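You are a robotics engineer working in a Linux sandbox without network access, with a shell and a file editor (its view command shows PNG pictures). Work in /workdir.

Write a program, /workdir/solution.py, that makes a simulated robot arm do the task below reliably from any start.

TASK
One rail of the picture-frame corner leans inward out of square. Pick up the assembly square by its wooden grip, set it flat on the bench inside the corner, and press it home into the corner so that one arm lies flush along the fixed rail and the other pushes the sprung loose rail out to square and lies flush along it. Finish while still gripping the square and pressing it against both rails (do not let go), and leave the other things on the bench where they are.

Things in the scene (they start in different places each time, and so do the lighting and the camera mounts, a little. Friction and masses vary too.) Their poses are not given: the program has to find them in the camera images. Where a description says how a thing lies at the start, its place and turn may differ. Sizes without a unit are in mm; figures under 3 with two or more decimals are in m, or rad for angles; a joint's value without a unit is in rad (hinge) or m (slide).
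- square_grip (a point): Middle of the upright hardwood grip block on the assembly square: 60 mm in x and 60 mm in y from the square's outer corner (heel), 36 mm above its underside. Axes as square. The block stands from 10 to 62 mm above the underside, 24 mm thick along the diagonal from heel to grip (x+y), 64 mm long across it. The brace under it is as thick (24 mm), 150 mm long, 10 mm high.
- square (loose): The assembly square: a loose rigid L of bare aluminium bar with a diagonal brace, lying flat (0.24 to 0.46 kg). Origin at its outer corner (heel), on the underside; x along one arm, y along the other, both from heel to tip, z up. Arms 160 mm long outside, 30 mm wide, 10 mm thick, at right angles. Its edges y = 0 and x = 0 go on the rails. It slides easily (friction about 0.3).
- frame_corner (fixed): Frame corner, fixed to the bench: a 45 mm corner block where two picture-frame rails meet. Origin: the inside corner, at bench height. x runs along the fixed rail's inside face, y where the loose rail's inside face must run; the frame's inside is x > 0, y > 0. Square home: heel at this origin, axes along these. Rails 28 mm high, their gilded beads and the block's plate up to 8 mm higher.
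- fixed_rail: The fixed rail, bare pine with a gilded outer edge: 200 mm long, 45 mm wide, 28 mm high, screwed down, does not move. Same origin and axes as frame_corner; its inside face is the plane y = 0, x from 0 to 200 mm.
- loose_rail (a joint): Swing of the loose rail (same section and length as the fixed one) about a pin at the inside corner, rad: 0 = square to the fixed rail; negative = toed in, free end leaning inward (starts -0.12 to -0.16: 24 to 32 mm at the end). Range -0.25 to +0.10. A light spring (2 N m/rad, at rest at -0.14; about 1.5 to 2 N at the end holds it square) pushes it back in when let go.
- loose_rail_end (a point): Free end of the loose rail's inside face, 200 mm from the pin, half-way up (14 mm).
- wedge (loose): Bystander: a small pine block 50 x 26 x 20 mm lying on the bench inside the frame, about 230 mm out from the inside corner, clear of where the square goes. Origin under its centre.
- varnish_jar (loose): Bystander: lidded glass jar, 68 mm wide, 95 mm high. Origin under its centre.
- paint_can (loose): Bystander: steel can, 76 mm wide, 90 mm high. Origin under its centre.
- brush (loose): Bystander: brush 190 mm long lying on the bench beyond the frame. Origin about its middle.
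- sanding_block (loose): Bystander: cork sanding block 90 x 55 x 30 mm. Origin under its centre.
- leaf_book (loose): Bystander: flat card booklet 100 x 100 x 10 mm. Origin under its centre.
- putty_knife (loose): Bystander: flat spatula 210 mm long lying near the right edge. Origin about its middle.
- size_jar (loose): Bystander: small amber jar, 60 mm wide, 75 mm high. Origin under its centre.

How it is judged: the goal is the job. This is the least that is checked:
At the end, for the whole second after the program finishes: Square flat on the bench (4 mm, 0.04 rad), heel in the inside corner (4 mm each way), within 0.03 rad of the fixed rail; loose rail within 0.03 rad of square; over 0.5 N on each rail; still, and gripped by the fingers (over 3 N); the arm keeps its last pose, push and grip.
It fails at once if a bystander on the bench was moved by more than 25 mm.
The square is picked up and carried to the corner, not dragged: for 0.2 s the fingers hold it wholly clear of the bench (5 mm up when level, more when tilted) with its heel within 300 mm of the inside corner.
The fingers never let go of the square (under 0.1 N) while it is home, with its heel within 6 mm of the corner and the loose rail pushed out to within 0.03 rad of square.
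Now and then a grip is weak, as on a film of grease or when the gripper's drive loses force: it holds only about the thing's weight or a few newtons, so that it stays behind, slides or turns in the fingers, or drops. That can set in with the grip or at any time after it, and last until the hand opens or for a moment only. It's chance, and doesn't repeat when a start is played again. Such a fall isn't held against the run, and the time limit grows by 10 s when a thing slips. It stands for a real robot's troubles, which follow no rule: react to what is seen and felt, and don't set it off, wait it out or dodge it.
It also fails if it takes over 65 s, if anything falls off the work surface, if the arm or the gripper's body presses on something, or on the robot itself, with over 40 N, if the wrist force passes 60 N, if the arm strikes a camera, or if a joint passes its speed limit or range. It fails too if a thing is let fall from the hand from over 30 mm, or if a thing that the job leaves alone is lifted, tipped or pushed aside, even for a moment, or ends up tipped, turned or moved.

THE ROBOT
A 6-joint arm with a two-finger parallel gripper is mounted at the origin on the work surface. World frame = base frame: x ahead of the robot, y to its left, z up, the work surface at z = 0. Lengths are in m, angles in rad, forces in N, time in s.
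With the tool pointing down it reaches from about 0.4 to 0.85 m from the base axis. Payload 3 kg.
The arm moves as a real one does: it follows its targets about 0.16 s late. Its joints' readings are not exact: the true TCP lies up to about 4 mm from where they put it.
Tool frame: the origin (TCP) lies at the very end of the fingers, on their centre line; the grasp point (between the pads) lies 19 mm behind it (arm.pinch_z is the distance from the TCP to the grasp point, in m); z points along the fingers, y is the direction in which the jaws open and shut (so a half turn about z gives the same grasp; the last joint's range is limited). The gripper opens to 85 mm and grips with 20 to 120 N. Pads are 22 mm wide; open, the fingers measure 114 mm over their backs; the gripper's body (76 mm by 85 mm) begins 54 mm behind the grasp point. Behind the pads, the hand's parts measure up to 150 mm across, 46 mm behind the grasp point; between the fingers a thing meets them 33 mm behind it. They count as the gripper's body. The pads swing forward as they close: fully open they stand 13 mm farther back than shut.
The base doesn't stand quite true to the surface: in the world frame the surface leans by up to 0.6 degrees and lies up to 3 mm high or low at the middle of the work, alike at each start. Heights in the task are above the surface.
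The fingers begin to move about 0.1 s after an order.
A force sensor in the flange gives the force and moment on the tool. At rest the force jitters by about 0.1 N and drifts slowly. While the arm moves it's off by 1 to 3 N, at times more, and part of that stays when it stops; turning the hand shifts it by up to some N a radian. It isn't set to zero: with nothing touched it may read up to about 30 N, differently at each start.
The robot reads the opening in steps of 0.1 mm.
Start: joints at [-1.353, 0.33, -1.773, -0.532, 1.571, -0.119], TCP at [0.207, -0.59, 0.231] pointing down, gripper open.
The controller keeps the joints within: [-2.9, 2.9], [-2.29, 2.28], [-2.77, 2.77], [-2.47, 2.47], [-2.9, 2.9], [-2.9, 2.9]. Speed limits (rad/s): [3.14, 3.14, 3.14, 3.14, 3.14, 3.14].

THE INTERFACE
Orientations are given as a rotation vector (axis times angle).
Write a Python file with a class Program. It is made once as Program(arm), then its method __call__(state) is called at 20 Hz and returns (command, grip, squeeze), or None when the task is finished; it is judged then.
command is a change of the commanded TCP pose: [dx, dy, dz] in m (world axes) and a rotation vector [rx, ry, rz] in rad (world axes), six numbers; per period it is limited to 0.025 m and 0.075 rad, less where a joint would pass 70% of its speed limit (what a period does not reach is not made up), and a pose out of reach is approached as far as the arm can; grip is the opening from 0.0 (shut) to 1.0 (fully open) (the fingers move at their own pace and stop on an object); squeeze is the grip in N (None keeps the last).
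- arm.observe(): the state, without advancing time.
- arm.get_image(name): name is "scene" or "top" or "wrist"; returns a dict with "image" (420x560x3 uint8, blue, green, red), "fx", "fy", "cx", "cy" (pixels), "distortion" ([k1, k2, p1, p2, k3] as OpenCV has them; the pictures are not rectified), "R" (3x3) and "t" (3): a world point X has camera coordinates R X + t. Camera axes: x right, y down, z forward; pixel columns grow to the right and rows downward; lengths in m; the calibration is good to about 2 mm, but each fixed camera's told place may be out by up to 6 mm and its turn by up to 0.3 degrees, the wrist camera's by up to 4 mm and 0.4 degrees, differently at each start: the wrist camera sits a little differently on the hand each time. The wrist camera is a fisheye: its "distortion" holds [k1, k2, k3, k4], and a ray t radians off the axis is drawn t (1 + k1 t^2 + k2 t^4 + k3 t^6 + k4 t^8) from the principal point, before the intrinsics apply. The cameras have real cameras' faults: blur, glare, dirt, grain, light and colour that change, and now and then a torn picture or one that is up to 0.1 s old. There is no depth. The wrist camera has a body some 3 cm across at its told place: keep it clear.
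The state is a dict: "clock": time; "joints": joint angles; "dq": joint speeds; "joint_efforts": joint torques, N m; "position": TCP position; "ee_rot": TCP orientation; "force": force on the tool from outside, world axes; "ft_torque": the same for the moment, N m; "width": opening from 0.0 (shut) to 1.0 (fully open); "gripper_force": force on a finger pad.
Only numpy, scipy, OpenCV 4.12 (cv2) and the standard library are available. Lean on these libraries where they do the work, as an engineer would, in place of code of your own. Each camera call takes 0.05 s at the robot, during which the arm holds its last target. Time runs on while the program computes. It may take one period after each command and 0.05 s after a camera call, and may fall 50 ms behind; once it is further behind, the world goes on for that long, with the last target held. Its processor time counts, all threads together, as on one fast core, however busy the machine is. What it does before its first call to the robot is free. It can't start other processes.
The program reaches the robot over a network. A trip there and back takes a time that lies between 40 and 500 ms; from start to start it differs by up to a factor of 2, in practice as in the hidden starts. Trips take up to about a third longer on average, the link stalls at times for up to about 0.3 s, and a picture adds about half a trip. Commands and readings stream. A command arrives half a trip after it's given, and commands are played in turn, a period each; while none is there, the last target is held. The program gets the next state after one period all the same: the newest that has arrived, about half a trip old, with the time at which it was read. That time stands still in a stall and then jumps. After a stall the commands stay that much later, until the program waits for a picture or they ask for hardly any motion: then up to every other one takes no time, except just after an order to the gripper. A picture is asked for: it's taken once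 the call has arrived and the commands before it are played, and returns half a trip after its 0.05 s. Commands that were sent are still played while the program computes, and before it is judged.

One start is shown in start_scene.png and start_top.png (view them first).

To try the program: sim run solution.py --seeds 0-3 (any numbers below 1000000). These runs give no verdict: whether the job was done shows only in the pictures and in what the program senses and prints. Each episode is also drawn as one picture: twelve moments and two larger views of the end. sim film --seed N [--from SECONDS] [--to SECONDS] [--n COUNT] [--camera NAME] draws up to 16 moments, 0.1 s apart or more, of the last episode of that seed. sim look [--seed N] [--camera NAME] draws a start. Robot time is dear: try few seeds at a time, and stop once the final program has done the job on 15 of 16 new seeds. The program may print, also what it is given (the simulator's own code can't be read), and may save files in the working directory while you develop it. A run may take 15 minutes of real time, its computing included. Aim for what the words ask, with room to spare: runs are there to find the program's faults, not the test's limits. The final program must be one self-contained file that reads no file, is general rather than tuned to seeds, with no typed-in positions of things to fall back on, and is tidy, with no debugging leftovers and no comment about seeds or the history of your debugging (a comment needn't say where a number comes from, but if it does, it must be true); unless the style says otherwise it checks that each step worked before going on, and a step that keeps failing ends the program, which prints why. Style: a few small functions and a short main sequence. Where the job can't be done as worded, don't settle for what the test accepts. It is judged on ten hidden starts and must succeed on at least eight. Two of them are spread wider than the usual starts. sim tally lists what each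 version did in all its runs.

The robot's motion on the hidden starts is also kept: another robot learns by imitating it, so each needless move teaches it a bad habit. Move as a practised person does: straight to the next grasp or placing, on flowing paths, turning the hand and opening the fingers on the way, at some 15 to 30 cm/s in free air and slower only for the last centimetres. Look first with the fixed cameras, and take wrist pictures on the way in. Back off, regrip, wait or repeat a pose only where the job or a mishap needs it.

View /workdir/start_scene.png

View /workdir/start_top.png

```bash
cd /workdir; ls -la; sim --help; sim run --help; sim look --help; sim film --help; nproc; python3 -c "import cv2,scipy;print(cv2.__version__,scipy.__version__)"
```

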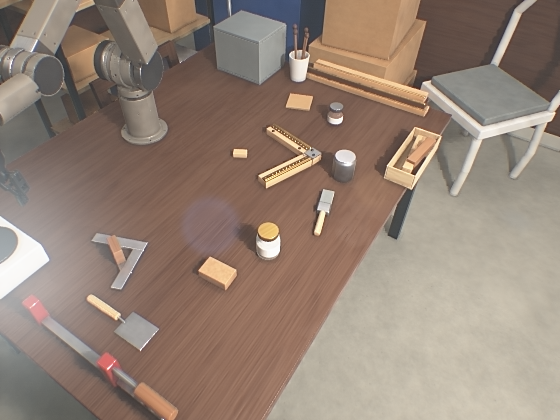

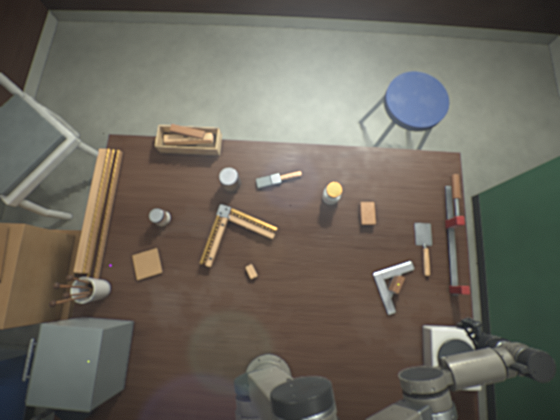

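```text
total 592
drwxr-xr-x  3 agent agent   4096 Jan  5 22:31 .
drwxr-xr-x 23 root  root    4096 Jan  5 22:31 ..
drwxr-xr-x  2 agent agent   4096 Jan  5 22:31 pics
-rw-r--r--  1 agent agent 298490 Jan  1  1970 start_scene.png
-rw-r--r--  1 agent agent 294138 Jan  1  1970 start_top.png
usage: sim [-h] {run,look,film,tally} ...

positional arguments:
  {run,look,film,tally}

options:
  -h, --help            show this help message and exit
usage: sim run [-h] [--seeds SEEDS] [--film] program

positional arguments:
  program

options:
  -h, --help     show this help message and exit
  --seeds SEEDS
  --film
usage: sim look [-h] [--seed SEED] [--camera CAMERA]

options:
  -h, --help       show this help message and exit
  --seed SEED
  --camera CAMERA
usage: sim film [-h] [--seed SEED] [--from START] [--to STOP] [--n N]
                [--camera CAMERA]

options:
  -h, --help       show this help message and exit
  --seed SEED
  --from START
  --to STOP
  --n N
  --camera CAMERA
4
4.12.0 1.16.1
```

```bash
cd /workdir; mkdir -p d; cat > grab.py <<'E'
import numpy as np, pickle, time, os
class Program:
    def __init__(s, arm):
        s.arm=arm
    def __call__(s, st):
        a=s.arm
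        d={'state':st}
        for n in ('top','scene','wrist'):
            d[n]=a.get_image(n); print(n,a.observe()['clock'])
        print(a.pinch_z, [x for x in dir(a) if x[0]!='_'])
        k=int(abs(d['top']['t'][0])*1e7)
        print(k)
        pickle.dump(d,open(f'/workdir/d/s_{k}.pkl','wb'))
        return None
E
time sim run grab.py --seeds 0-7; ls d pics
```

```text
seed 0: ran (2.22 s)
  peaks (forces smoothed over 0.04 s; joint_speed as a share of its limit): {'wrist_N': 0.02, 'joint_speed': 0.0}
  printed:
    top 0.2083
    scene 0.5333
    wrist 0.8417
    0.0187 ['PlanningError', 'get_image', 'observe', 'pinch_z']
    512440
seed 1: ran (1.96 s)
  peaks (forces smoothed over 0.04 s; joint_speed as a share of its limit): {'wrist_N': 0.02, 'joint_speed': 0.0}
  printed:
    top 0.1583
    scene 0.3833
    wrist 0.5917
    0.0187 ['PlanningError', 'get_image', 'observe', 'pinch_z']
    198153
seed 2: ran (2.1 s)
  peaks (forces smoothed over 0.04 s; joint_speed as a share of its limit): {'wrist_N': 0.02, 'joint_speed': 0.0}
  printed:
    top 0.2417
    scene 0.4917
    wrist 0.7417
    0.0187 ['PlanningError', 'get_image', 'observe', 'pinch_z']
    917652
seed 3: ran (1.87 s)
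  peaks (forces smoothed over 0.04 s; joint_speed as a share of its limit): {'wrist_N': 0.02, 'joint_speed': 0.0}
  printed:
    top 0.1417
    scene 0.3333
    wrist 0.5333
    0.0187 ['PlanningError', 'get_image', 'observe', 'pinch_z']
    519889
seed 4: ran (2.19 s)
  peaks (forces smoothed over 0.04 s; joint_speed as a share of its limit): {'wrist_N': 0.02, 'joint_speed': 0.0}
  printed:
    top 0.2333
    scene 0.5417
    wrist 0.8167
    0.0187 ['PlanningError', 'get_image', 'observe', 'pinch_z']
    296897
seed 5: ran (2.38 s)
  peaks (forces smoothed over 0.04 s; joint_speed as a share of its limit): {'wrist_N': 0.02, 'joint_speed': 0.0}
  printed:
    top 0.425
    scene 0.725
    wrist 1.0
    0.0187 ['PlanningError', 'get_image', 'observe', 'pinch_z']
    270888
seed 6: ran (2.07 s)
  peaks (forces smoothed over 0.04 s; joint_speed as a share of its limit): {'wrist_N': 0.02, 'joint_speed': 0.0}
  printed:
    top 0.175
    scene 0.45
    wrist 0.7
    0.0187 ['PlanningError', 'get_image', 'observe', 'pinch_z']
    371601
seed 7: ran (1.97 s)
  peaks (forces smoothed over 0.04 s; joint_speed as a share of its limit): {'wrist_N': 0.02, 'joint_speed': 0.0}
  printed:
    top 0.15
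    scene 0.3833
    wrist 0.625
    0.0187 ['PlanningError', 'get_image', 'observe', 'pinch_z']
    810722
8 run
d:
s_198153.pkl
s_270888.pkl
s_296897.pkl
s_371601.pkl
s_512440.pkl
s_519889.pkl
s_810722.pkl
s_917652.pkl

pics:

real	0m8.253s
user	0m0.024s
sys	0m0.000s
```

```bash
cd /workdir; i=0; for k in 512440 198153 917652 519889 296897 270888 371601 810722; do mv d/s_$k.pkl d/s$i.pkl; i=$((i+1)); done
cat > v.py <<'E'
import pickle,numpy as np,cv2
np.set_printoptions(precision=4,suppress=True)
def ortho(c,z=0.01,res=.002):
    xs=np.arange(.95,.15,-res); ys=np.arange(.6,-.8,-res)
    X,Y=np.meshgrid(xs,ys,indexing='ij')
    P=np.stack([X,Y,X*0+z],-1).reshape(-1,3)@np.array(c['R']).T+c['t']
    K=np.array([[c['fx'],0,c['cx']],[0,c['fy'],c['cy']],[0,0,1]])
    uv=cv2.projectPoints(P,np.zeros(3),np.zeros(3),K,np.array(c['distortion']))[0].reshape(*X.shape,2).astype('f4')
    return cv2.remap(c['image'],uv,None,cv2.INTER_CUBIC)
o=[];o2=[]
for i in range(8):
    d=pickle.load(open(f'd/s{i}.pkl','rb'))
    if i<2:
        print(d['state'])
        for n in('top','scene','wrist'):
            c=d[n];print(n,{k:v for k,v in c.items() if k!='image'},-np.array(c['R']).T@c['t'])
    o.append(ortho(d['top']));o2.append(ortho(d['scene']))
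g=lambda o:np.vstack([np.hstack(o[i:i+2]) for i in range(0,8,2)])
cv2.imwrite('a.png',g(o));cv2.imwrite('b.png',g(o2));cv2.imwrite('c.png',cv2.resize(d['wrist']['image'],None,fx=2,fy=2))
E
python3 v.py
```

View /workdir/a.png

View /workdir/b.png

View /workdir/c.png

```text
{'clock': 0.0, 'joints': array([-1.353 ,  0.3304, -1.7732, -0.5317,  1.5708, -0.1191]), 'dq': array([ 0.0006, -0.0003, -0.001 , -0.0001, -0.0007,  0.    ]), 'joint_efforts': array([ -0.1218, -49.2391,  23.0004,  -5.6399,  -0.0028,   0.0014]), 'position': array([ 0.2065, -0.5897,  0.2308]), 'ee_rot': array([-2.5618,  1.8171,  0.0013]), 'force': array([  4.4306,   8.1606, -13.6463]), 'ft_torque': array([ 0.2718, -0.0204,  0.0774]), 'gripper_force': 0.0, 'width': 1.0006440281030444}
top {'fx': 292.25, 'fy': 292.25, 'cx': 282.75, 'cy': 216.0, 'distortion': array([-0.0299,  0.    ,  0.    ,  0.    ,  0.    ]), 'R': array([[ 0.0217, -0.9998,  0.0027],
       [-0.9744, -0.0217, -0.2237],
       [ 0.2237,  0.0022, -0.9747]]), 't': array([-0.0512,  0.5886,  1.0761])} [ 0.334  -0.0408  1.1806]
scene {'fx': 426.3875, 'fy': 426.3875, 'cx': 272.7625, 'cy': 183.51250000000002, 'distortion': array([ 0.16, -0.22,  0.  ,  0.  ,  0.  ]), 'R': array([[ 0.8355,  0.5494,  0.0069],
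       [ 0.388 , -0.5812, -0.7153],
       [-0.389 ,  0.6004, -0.6987]]), 't': array([-0.467 , -0.2154,  1.6792])} [ 1.127  -0.8767  1.0224]
wrist {'fx': 366.8875, 'fy': 366.625, 'cx': 279.5, 'cy': 209.5, 'distortion': array([-0.012,  0.   ,  0.   ,  0.   ]), 'R': array([[-0.9436, -0.3311, -0.0001],
       [-0.3194,  0.91  ,  0.2643],
       [-0.0874,  0.2494, -0.9644]]), 't': array([0.0003, 0.5666, 0.5427])} [ 0.2287 -0.6509  0.3737]
{'clock': 0.0, 'joints': array([-1.3529,  0.3304, -1.7733, -0.5317,  1.5708, -0.119 ]), 'dq': array([-0.0001,  0.0003, -0.0008,  0.0003,  0.0014,  0.001 ]), 'joint_efforts': array([ -0.1211, -49.2437,  23.0021,  -5.6394,   0.001 ,   0.0032]), 'position': array([ 0.2065, -0.5896,  0.2307]), 'ee_rot': array([-2.5617,  1.8172,  0.0014]), 'force': array([ 1.1172, -8.0329, -3.5257]), 'ft_torque': array([0.0307, 0.0053, 0.0184]), 'gripper_force': 0.0, 'width': 1.0006440281030444}
top {'fx': 292.25, 'fy': 292.25, 'cx': 282.75, 'cy': 216.0, 'distortion': array([-0.0299,  0.    ,  0.    ,  0.    ,  0.    ]), 'R': array([[-0.1099, -0.9939, -0.0027],
       [-0.9669,  0.1076, -0.2312],
       [ 0.2301, -0.0227, -0.9729]]), 't': array([0.0198, 0.5933, 1.0538])} [ 0.3334 -0.0201  1.1625]
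scene {'fx': 426.3875, 'fy': 426.3875, 'cx': 272.7625, 'cy': 183.51250000000002, 'distortion': array([ 0.16, -0.22,  0.  ,  0.  ,  0.  ]), 'R': array([[ 0.8557,  0.5174, -0.0099],
       [ 0.3657, -0.6181, -0.6959],
       [-0.3661,  0.5918, -0.7181]]), 't': array([-0.4979, -0.2236,  1.6479])} [ 1.1111 -0.856   1.0229]
wrist {'fx': 366.8875, 'fy': 366.625, 'cx': 279.5, 'cy': 209.5, 'distortion': array([-0.012,  0.   ,  0.   ,  0.   ]), 'R': array([[-0.9436, -0.3311, -0.0001],
       [-0.3194,  0.91  ,  0.2643],
       [-0.0874,  0.2494, -0.9644]]), 't': array([0.0003, 0.5666, 0.5427])} [ 0.2287 -0.6509  0.3737]
```

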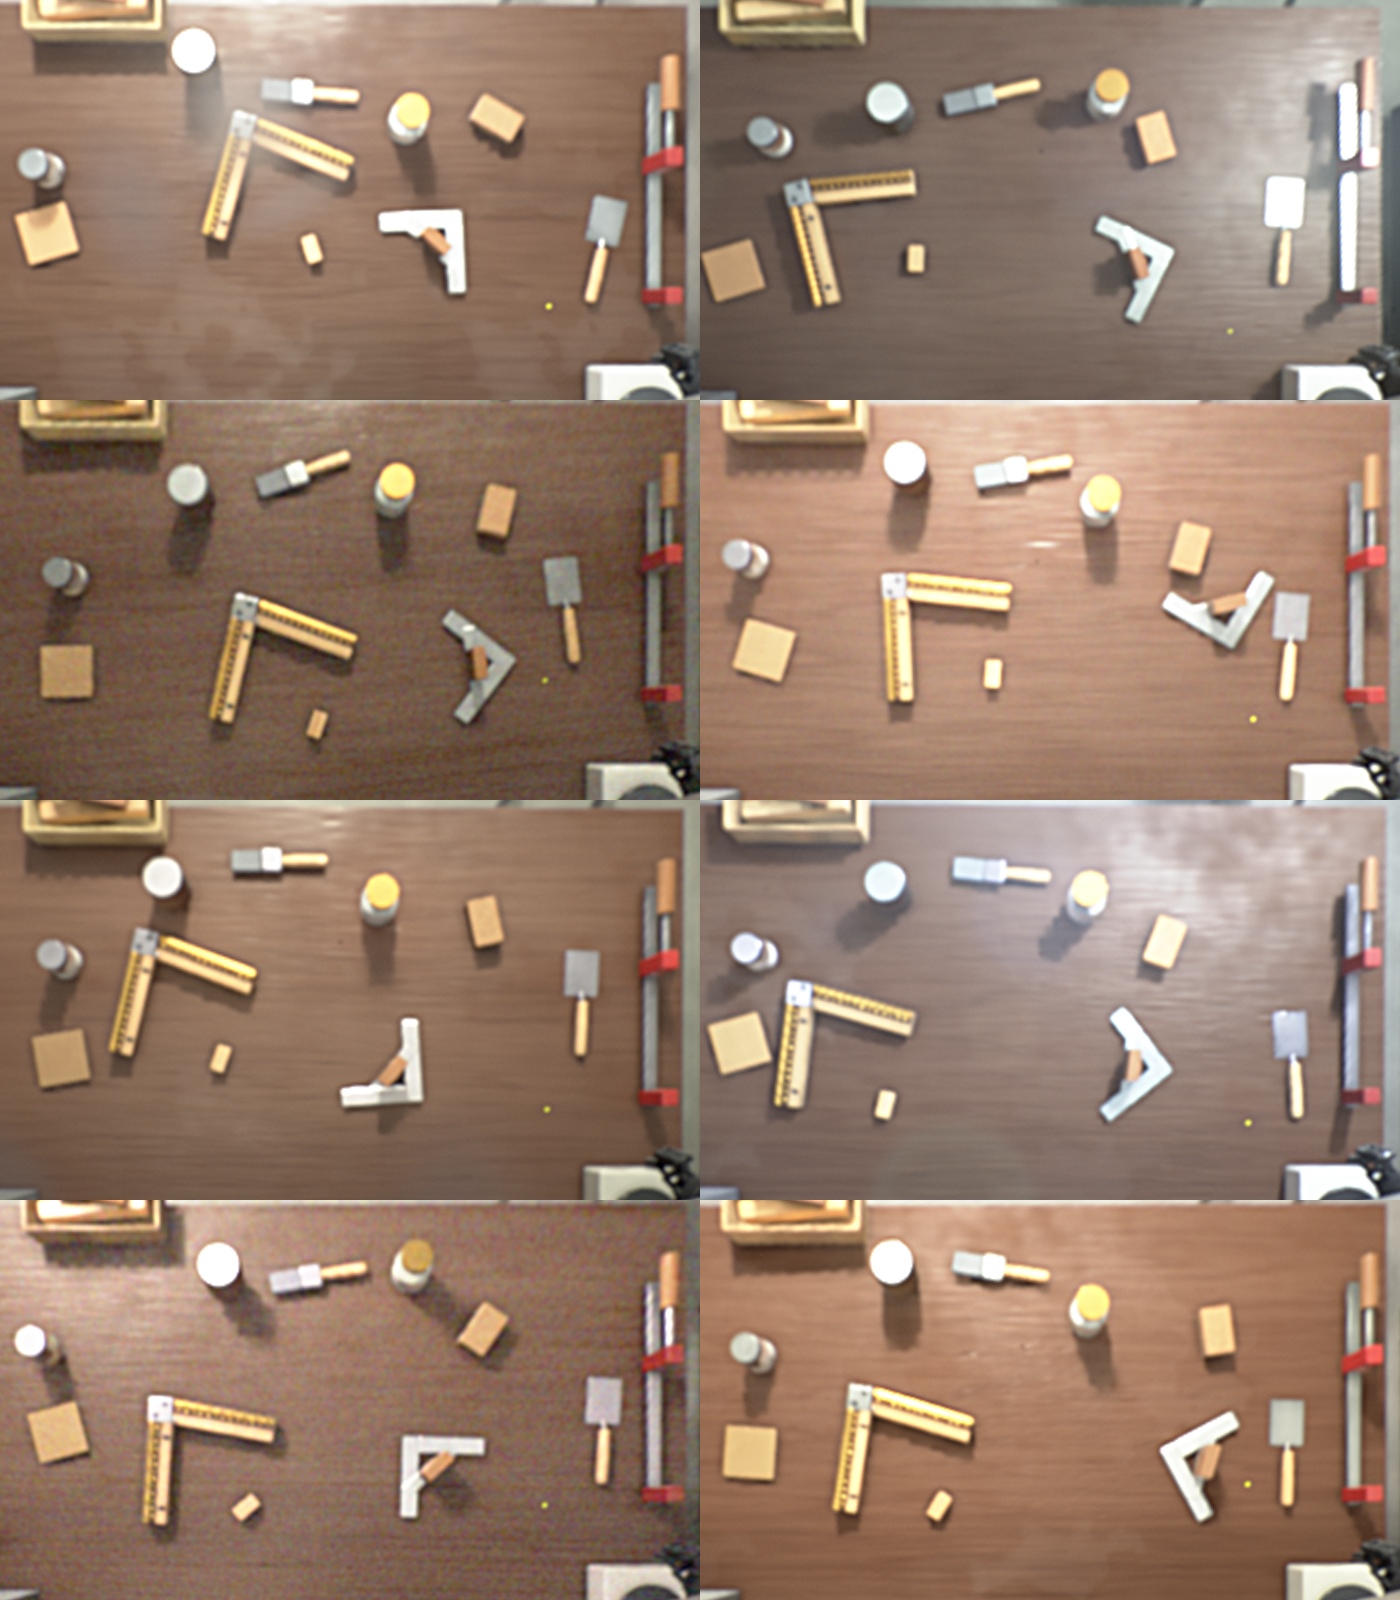

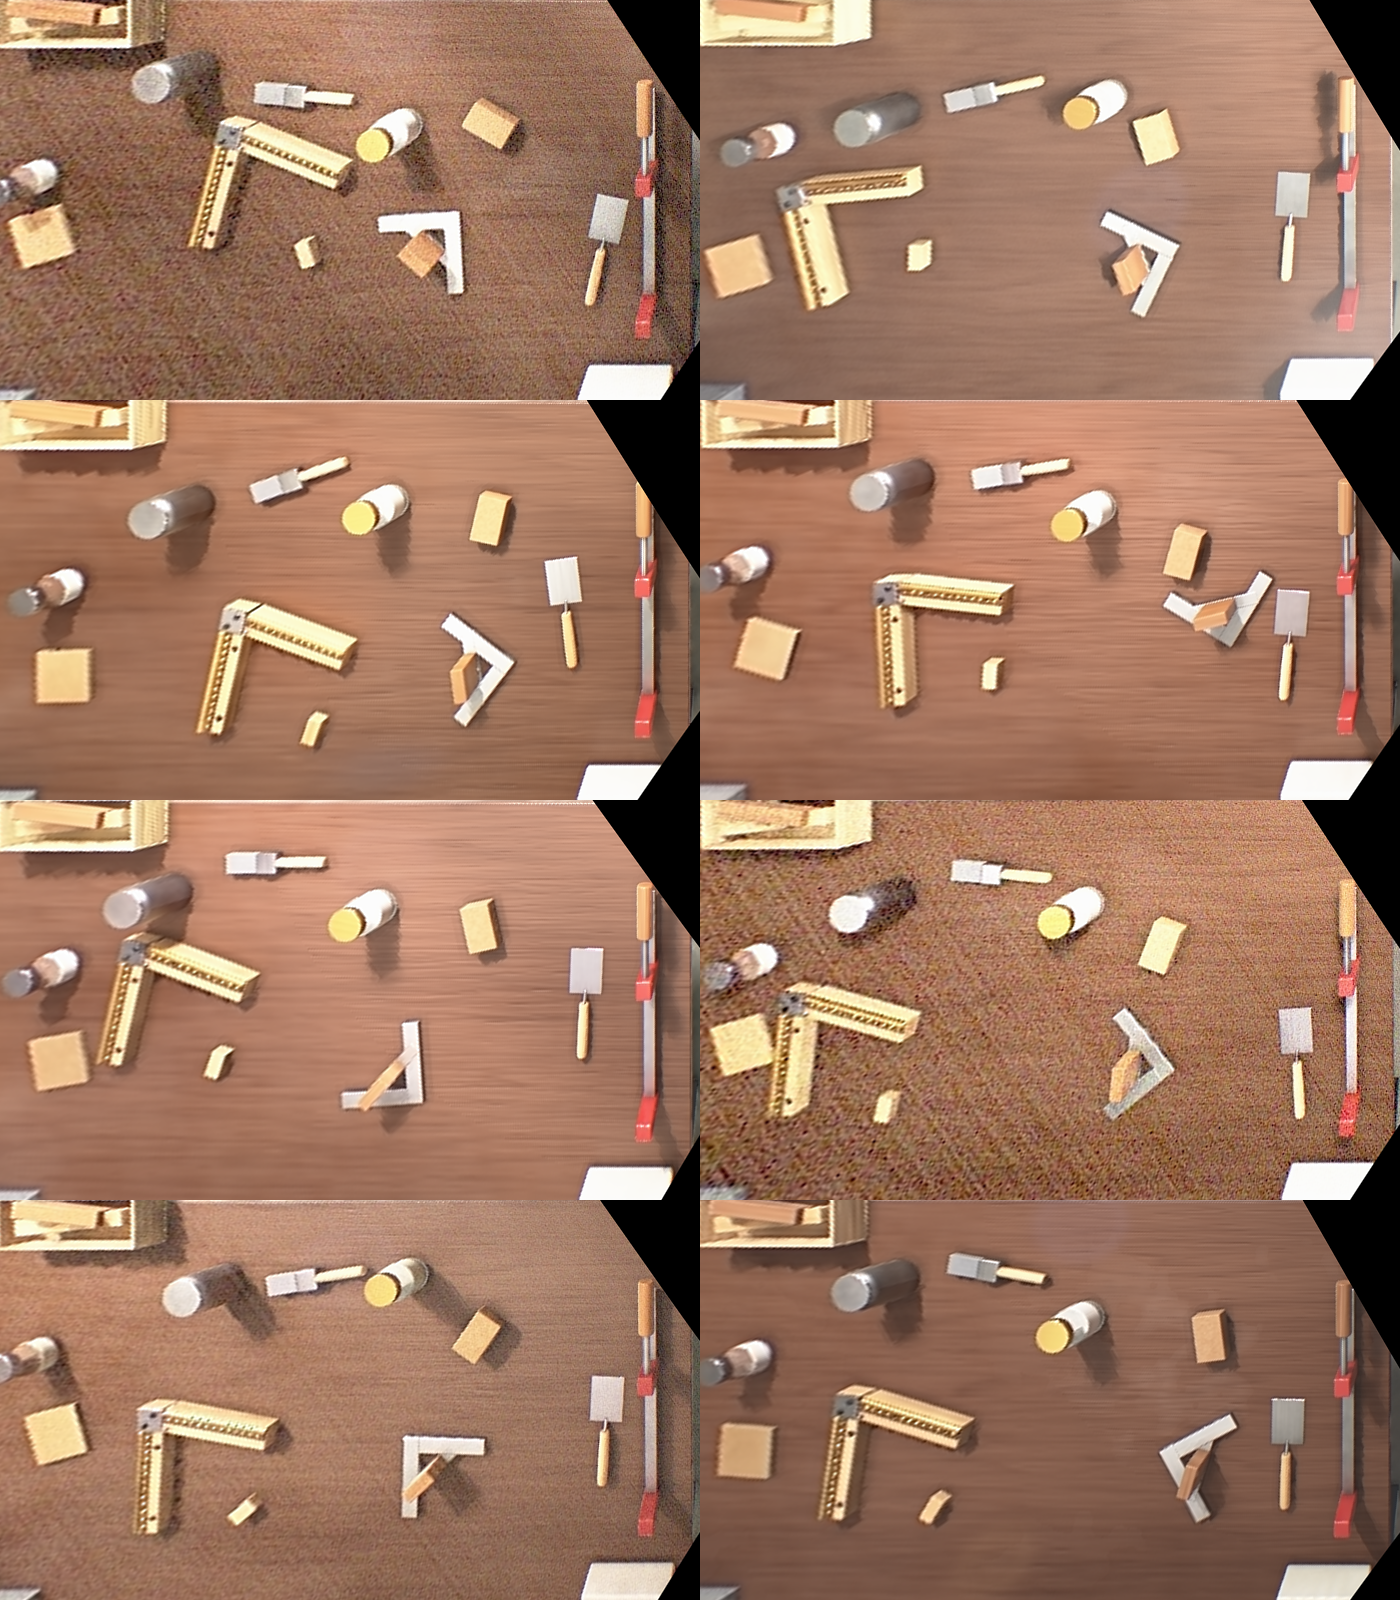

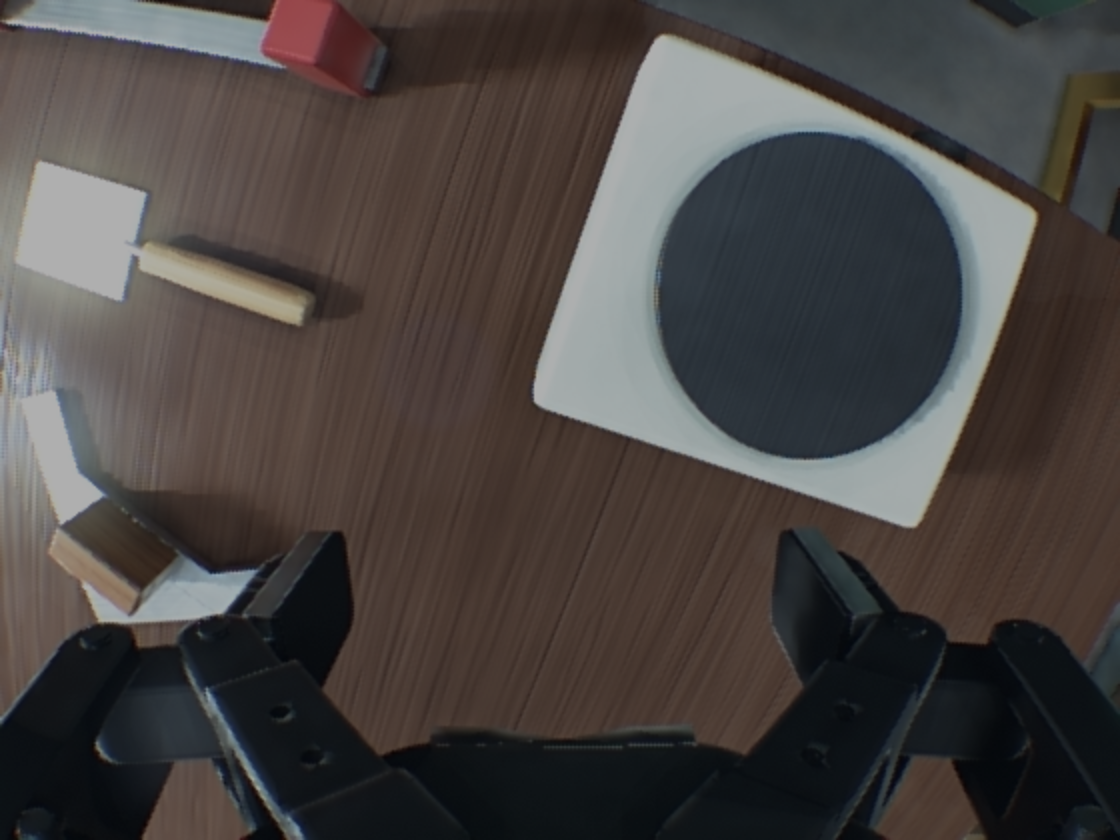

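```bash
cd /workdir; cat > vis.py <<'E'
import cv2
import numpy as np
from scipy.spatial.transform import Rotation


def pose(x=0.0, y=0.0, z=0.0, yaw=0.0, roll=0.0, pitch=0.0):
    T = np.eye(4)
    T[:3, :3] = Rotation.from_rotvec([roll, pitch, yaw]).as_matrix()
    T[:3, 3] = x, y, z
    return T


def apply(T, points):
    return points @ T[:3, :3].T + T[:3, 3]


def yaw_of(T):
    return np.arctan2(T[1, 0], T[0, 0])


def wrap(angle):
    return (angle + np.pi) % (2 * np.pi) - np.pi


# Shapes are lists of boxes: (pose of the centre, half sizes).
SQUARE = [(pose(.080, .015, .005), (.080, .015, .005)),
          (pose(.015, .095, .005), (.015, .065, .005)),
          (pose(.060, .060, .005, -np.pi / 4), (.075, .012, .005)),
          (pose(.060, .060, .036, -np.pi / 4), (.032, .012, .026))]
FRAME = [(pose(.100, -.0225, .014), (.100, .0225, .014)),
         (pose(yaw=-.14) @ pose(-.0225, .100, .014), (.0225, .100, .014)),
         (pose(-.0225, -.0225, .016), (.0225, .0225, .016))]
JAR = [(pose(z=.0475, yaw=a), (.031, .013, .0475)) for a in np.arange(4) * np.pi / 4]


def project(view, points):
    """Pixels at which a camera sees world points."""
    rays = (points @ view["R"].T + view["t"]).reshape(-1, 1, 3)
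    K = np.array([[view["fx"], 0, view["cx"]], [0, view["fy"], view["cy"]], [0, 0, 1]])
    lens = cv2.fisheye if len(view["distortion"]) == 4 else cv2
    pixels = lens.projectPoints(rays, np.zeros(3), np.zeros(3), K, view["distortion"])[0]
    return pixels.reshape(-1, 2)

CELL = .004
MAP_ORIGIN, MAP_SIZE = np.array([.1, -.8]), (215, 400)

def plan_view(view, height):
    """The picture redrawn from straight above, on the plane at this height."""
    K = np.array([[view["fx"], 0, view["cx"]], [0, view["fy"], view["cy"]], [0, 0, 1]])
    R = view["R"]
    cell_to_ray = np.column_stack([R[:, 0] * CELL, R[:, 1] * CELL, R @ [*MAP_ORIGIN, height] + view["t"]])
    lens = cv2.fisheye if len(view["distortion"]) == 4 else cv2
    maps = lens.initUndistortRectifyMap(K, view["distortion"], np.linalg.inv(cell_to_ray), np.eye(3), MAP_SIZE, cv2.CV_32FC1)
    plan = cv2.remap(cv2.GaussianBlur(view["image"], (3, 3), 0), *maps, cv2.INTER_LINEAR, borderMode=cv2.BORDER_REPLICATE)
    return cv2.split(np.log((plan + np.float32(10)) / (cv2.medianBlur(plan, 51) + np.float32(10))))

def metal(b, g, r):
    return np.clip((b - r) / .15, 0, 1) * np.clip(b / .3, 0, 1)

def yellow(b, g, r):
    return np.clip((g - b) / .1 + .5, 0, 1) * np.clip(g / .3, 0, 1)

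def search(views, shape, colour, height, turns=60):
    evidence = np.mean([colour(*plan_view(v, height)) for v in views], axis=0)
    half = 60
    evidence = cv2.copyMakeBorder(evidence, *[half] * 4, cv2.BORDER_CONSTANT)
    found = []
    for yaw in np.arange(turns) * 2 * np.pi / turns:
        inside = np.zeros((2 * half + 1,) * 2, np.float32)
        for T, size in shape:
            outline = apply(pose(yaw=yaw) @ T, np.array([[1, 1, 0], [-1, 1, 0], [-1, -1, 0], [1, -1, 0]]) * size)
            cv2.fillConvexPoly(inside, np.int32(np.round(outline[:, :2] / CELL + half)), 1)
        rim = cv2.dilate(inside, np.ones((9, 9))) - inside
        _, score, _, cell = cv2.minMaxLoc(cv2.matchTemplate(evidence, inside / inside.sum() - rim / rim.sum(), cv2.TM_CCORR))
        found.append((score, *(MAP_ORIGIN + CELL * np.array(cell)), yaw))
    return found, evidence
E
cat > t1.py <<'E'
from vis import *
import pickle,time
cv2.setNumThreads(1)
np.set_printoptions(precision=3,suppress=True)
rows=[]
for i in range(8):
    d=pickle.load(open(f'd/s{i}.pkl','rb')); V=[d['top'],d['scene']];r=[]
    for sh,c,h,n in((SQUARE,metal,.01,60),(FRAME,yellow,.02,60),(JAR,yellow,.095,1)):
        t=time.process_time();f,e=search(V,sh,c,h,n);t=time.process_time()-t
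        f=np.array(sorted(f)[::-1]);o=f[np.hypot(*(f[:,1:3]-f[0,1:3]).T)>.05]
        print(i,f[0],o[:1],round(t,3));r.append(e[60:-60,60:-60].T[::-1,::-1])
    rows.append(np.hstack(r))
cv2.imwrite('a.png',np.vstack(rows)*255)
E
python3 t1.py
```

View /workdir/a.png

```text
0 [ 0.691  0.532 -0.312  1.676] [[ 0.534  0.244 -0.58   2.932]] 0.141
0 [0.414 0.672 0.096 2.827] [[0.269 0.508 0.156 4.503]] 0.133
0 [ 0.843  0.7   -0.208  0.   ] [] 0.018
1 [ 0.636  0.46  -0.352  1.152] [[ 0.408  0.232 -0.572  3.142]] 0.132
1 [0.493 0.548 0.368 3.351] [[0.356 0.48  0.404 1.99 ]] 0.127
1 [ 0.73   0.748 -0.212  0.   ] [] 0.015
2 [ 0.709  0.432 -0.428  0.942] [[ 0.504  0.224 -0.56   3.142]] 0.127
2 [0.465 0.504 0.096 2.932] [[0.332 0.824 0.724 1.676]] 0.127
2 [ 0.82   0.752 -0.18   0.   ] [] 0.013
3 [ 0.68   0.456 -0.464  5.76 ] [[ 0.545  0.244 -0.588  2.932]] 0.134
3 [0.42  0.556 0.18  3.142] [[0.279 0.82  0.704 1.676]] 0.129
3 [ 0.799  0.736 -0.196  0.   ] [] 0.014
4 [ 0.709  0.352 -0.248  0.105] [[ 0.575  0.228 -0.568  3.037]] 0.131
4 [0.493 0.636 0.296 2.932] [[0.342 0.448 0.38  6.074]] 0.125
4 [ 0.838  0.736 -0.156  0.   ] [] 0.013
5 [ 0.697  0.404 -0.348  0.628] [[ 0.544  0.228 -0.568  3.142]] 0.129
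5 [0.471 0.528 0.372 3.037] [[0.39  0.48  0.188 1.257]] 0.126
5 [ 0.803  0.744 -0.168  0.   ] [] 0.013
6 [ 0.751  0.476 -0.204  3.142] [[ 0.421  0.576 -0.664  1.152]] 0.125
6 [0.457 0.512 0.252 3.037] [[0.31  0.476 0.084 1.361]] 0.125
6 [ 0.733  0.8   -0.216  0.   ] [] 0.013
7 [ 0.682  0.444 -0.316  3.665] [[ 0.531  0.224 -0.572  3.142]] 0.127
7 [0.43  0.528 0.256 2.932] [[0.34  0.476 0.084 1.257]] 0.126
7 [ 0.853  0.716 -0.172  0.   ] [] 0.013
[ WARN:0@2.508] global loadsave.cpp:1063 imwrite_ Unsupported depth image for selected encoder is fallbacked to CV_8U.
```

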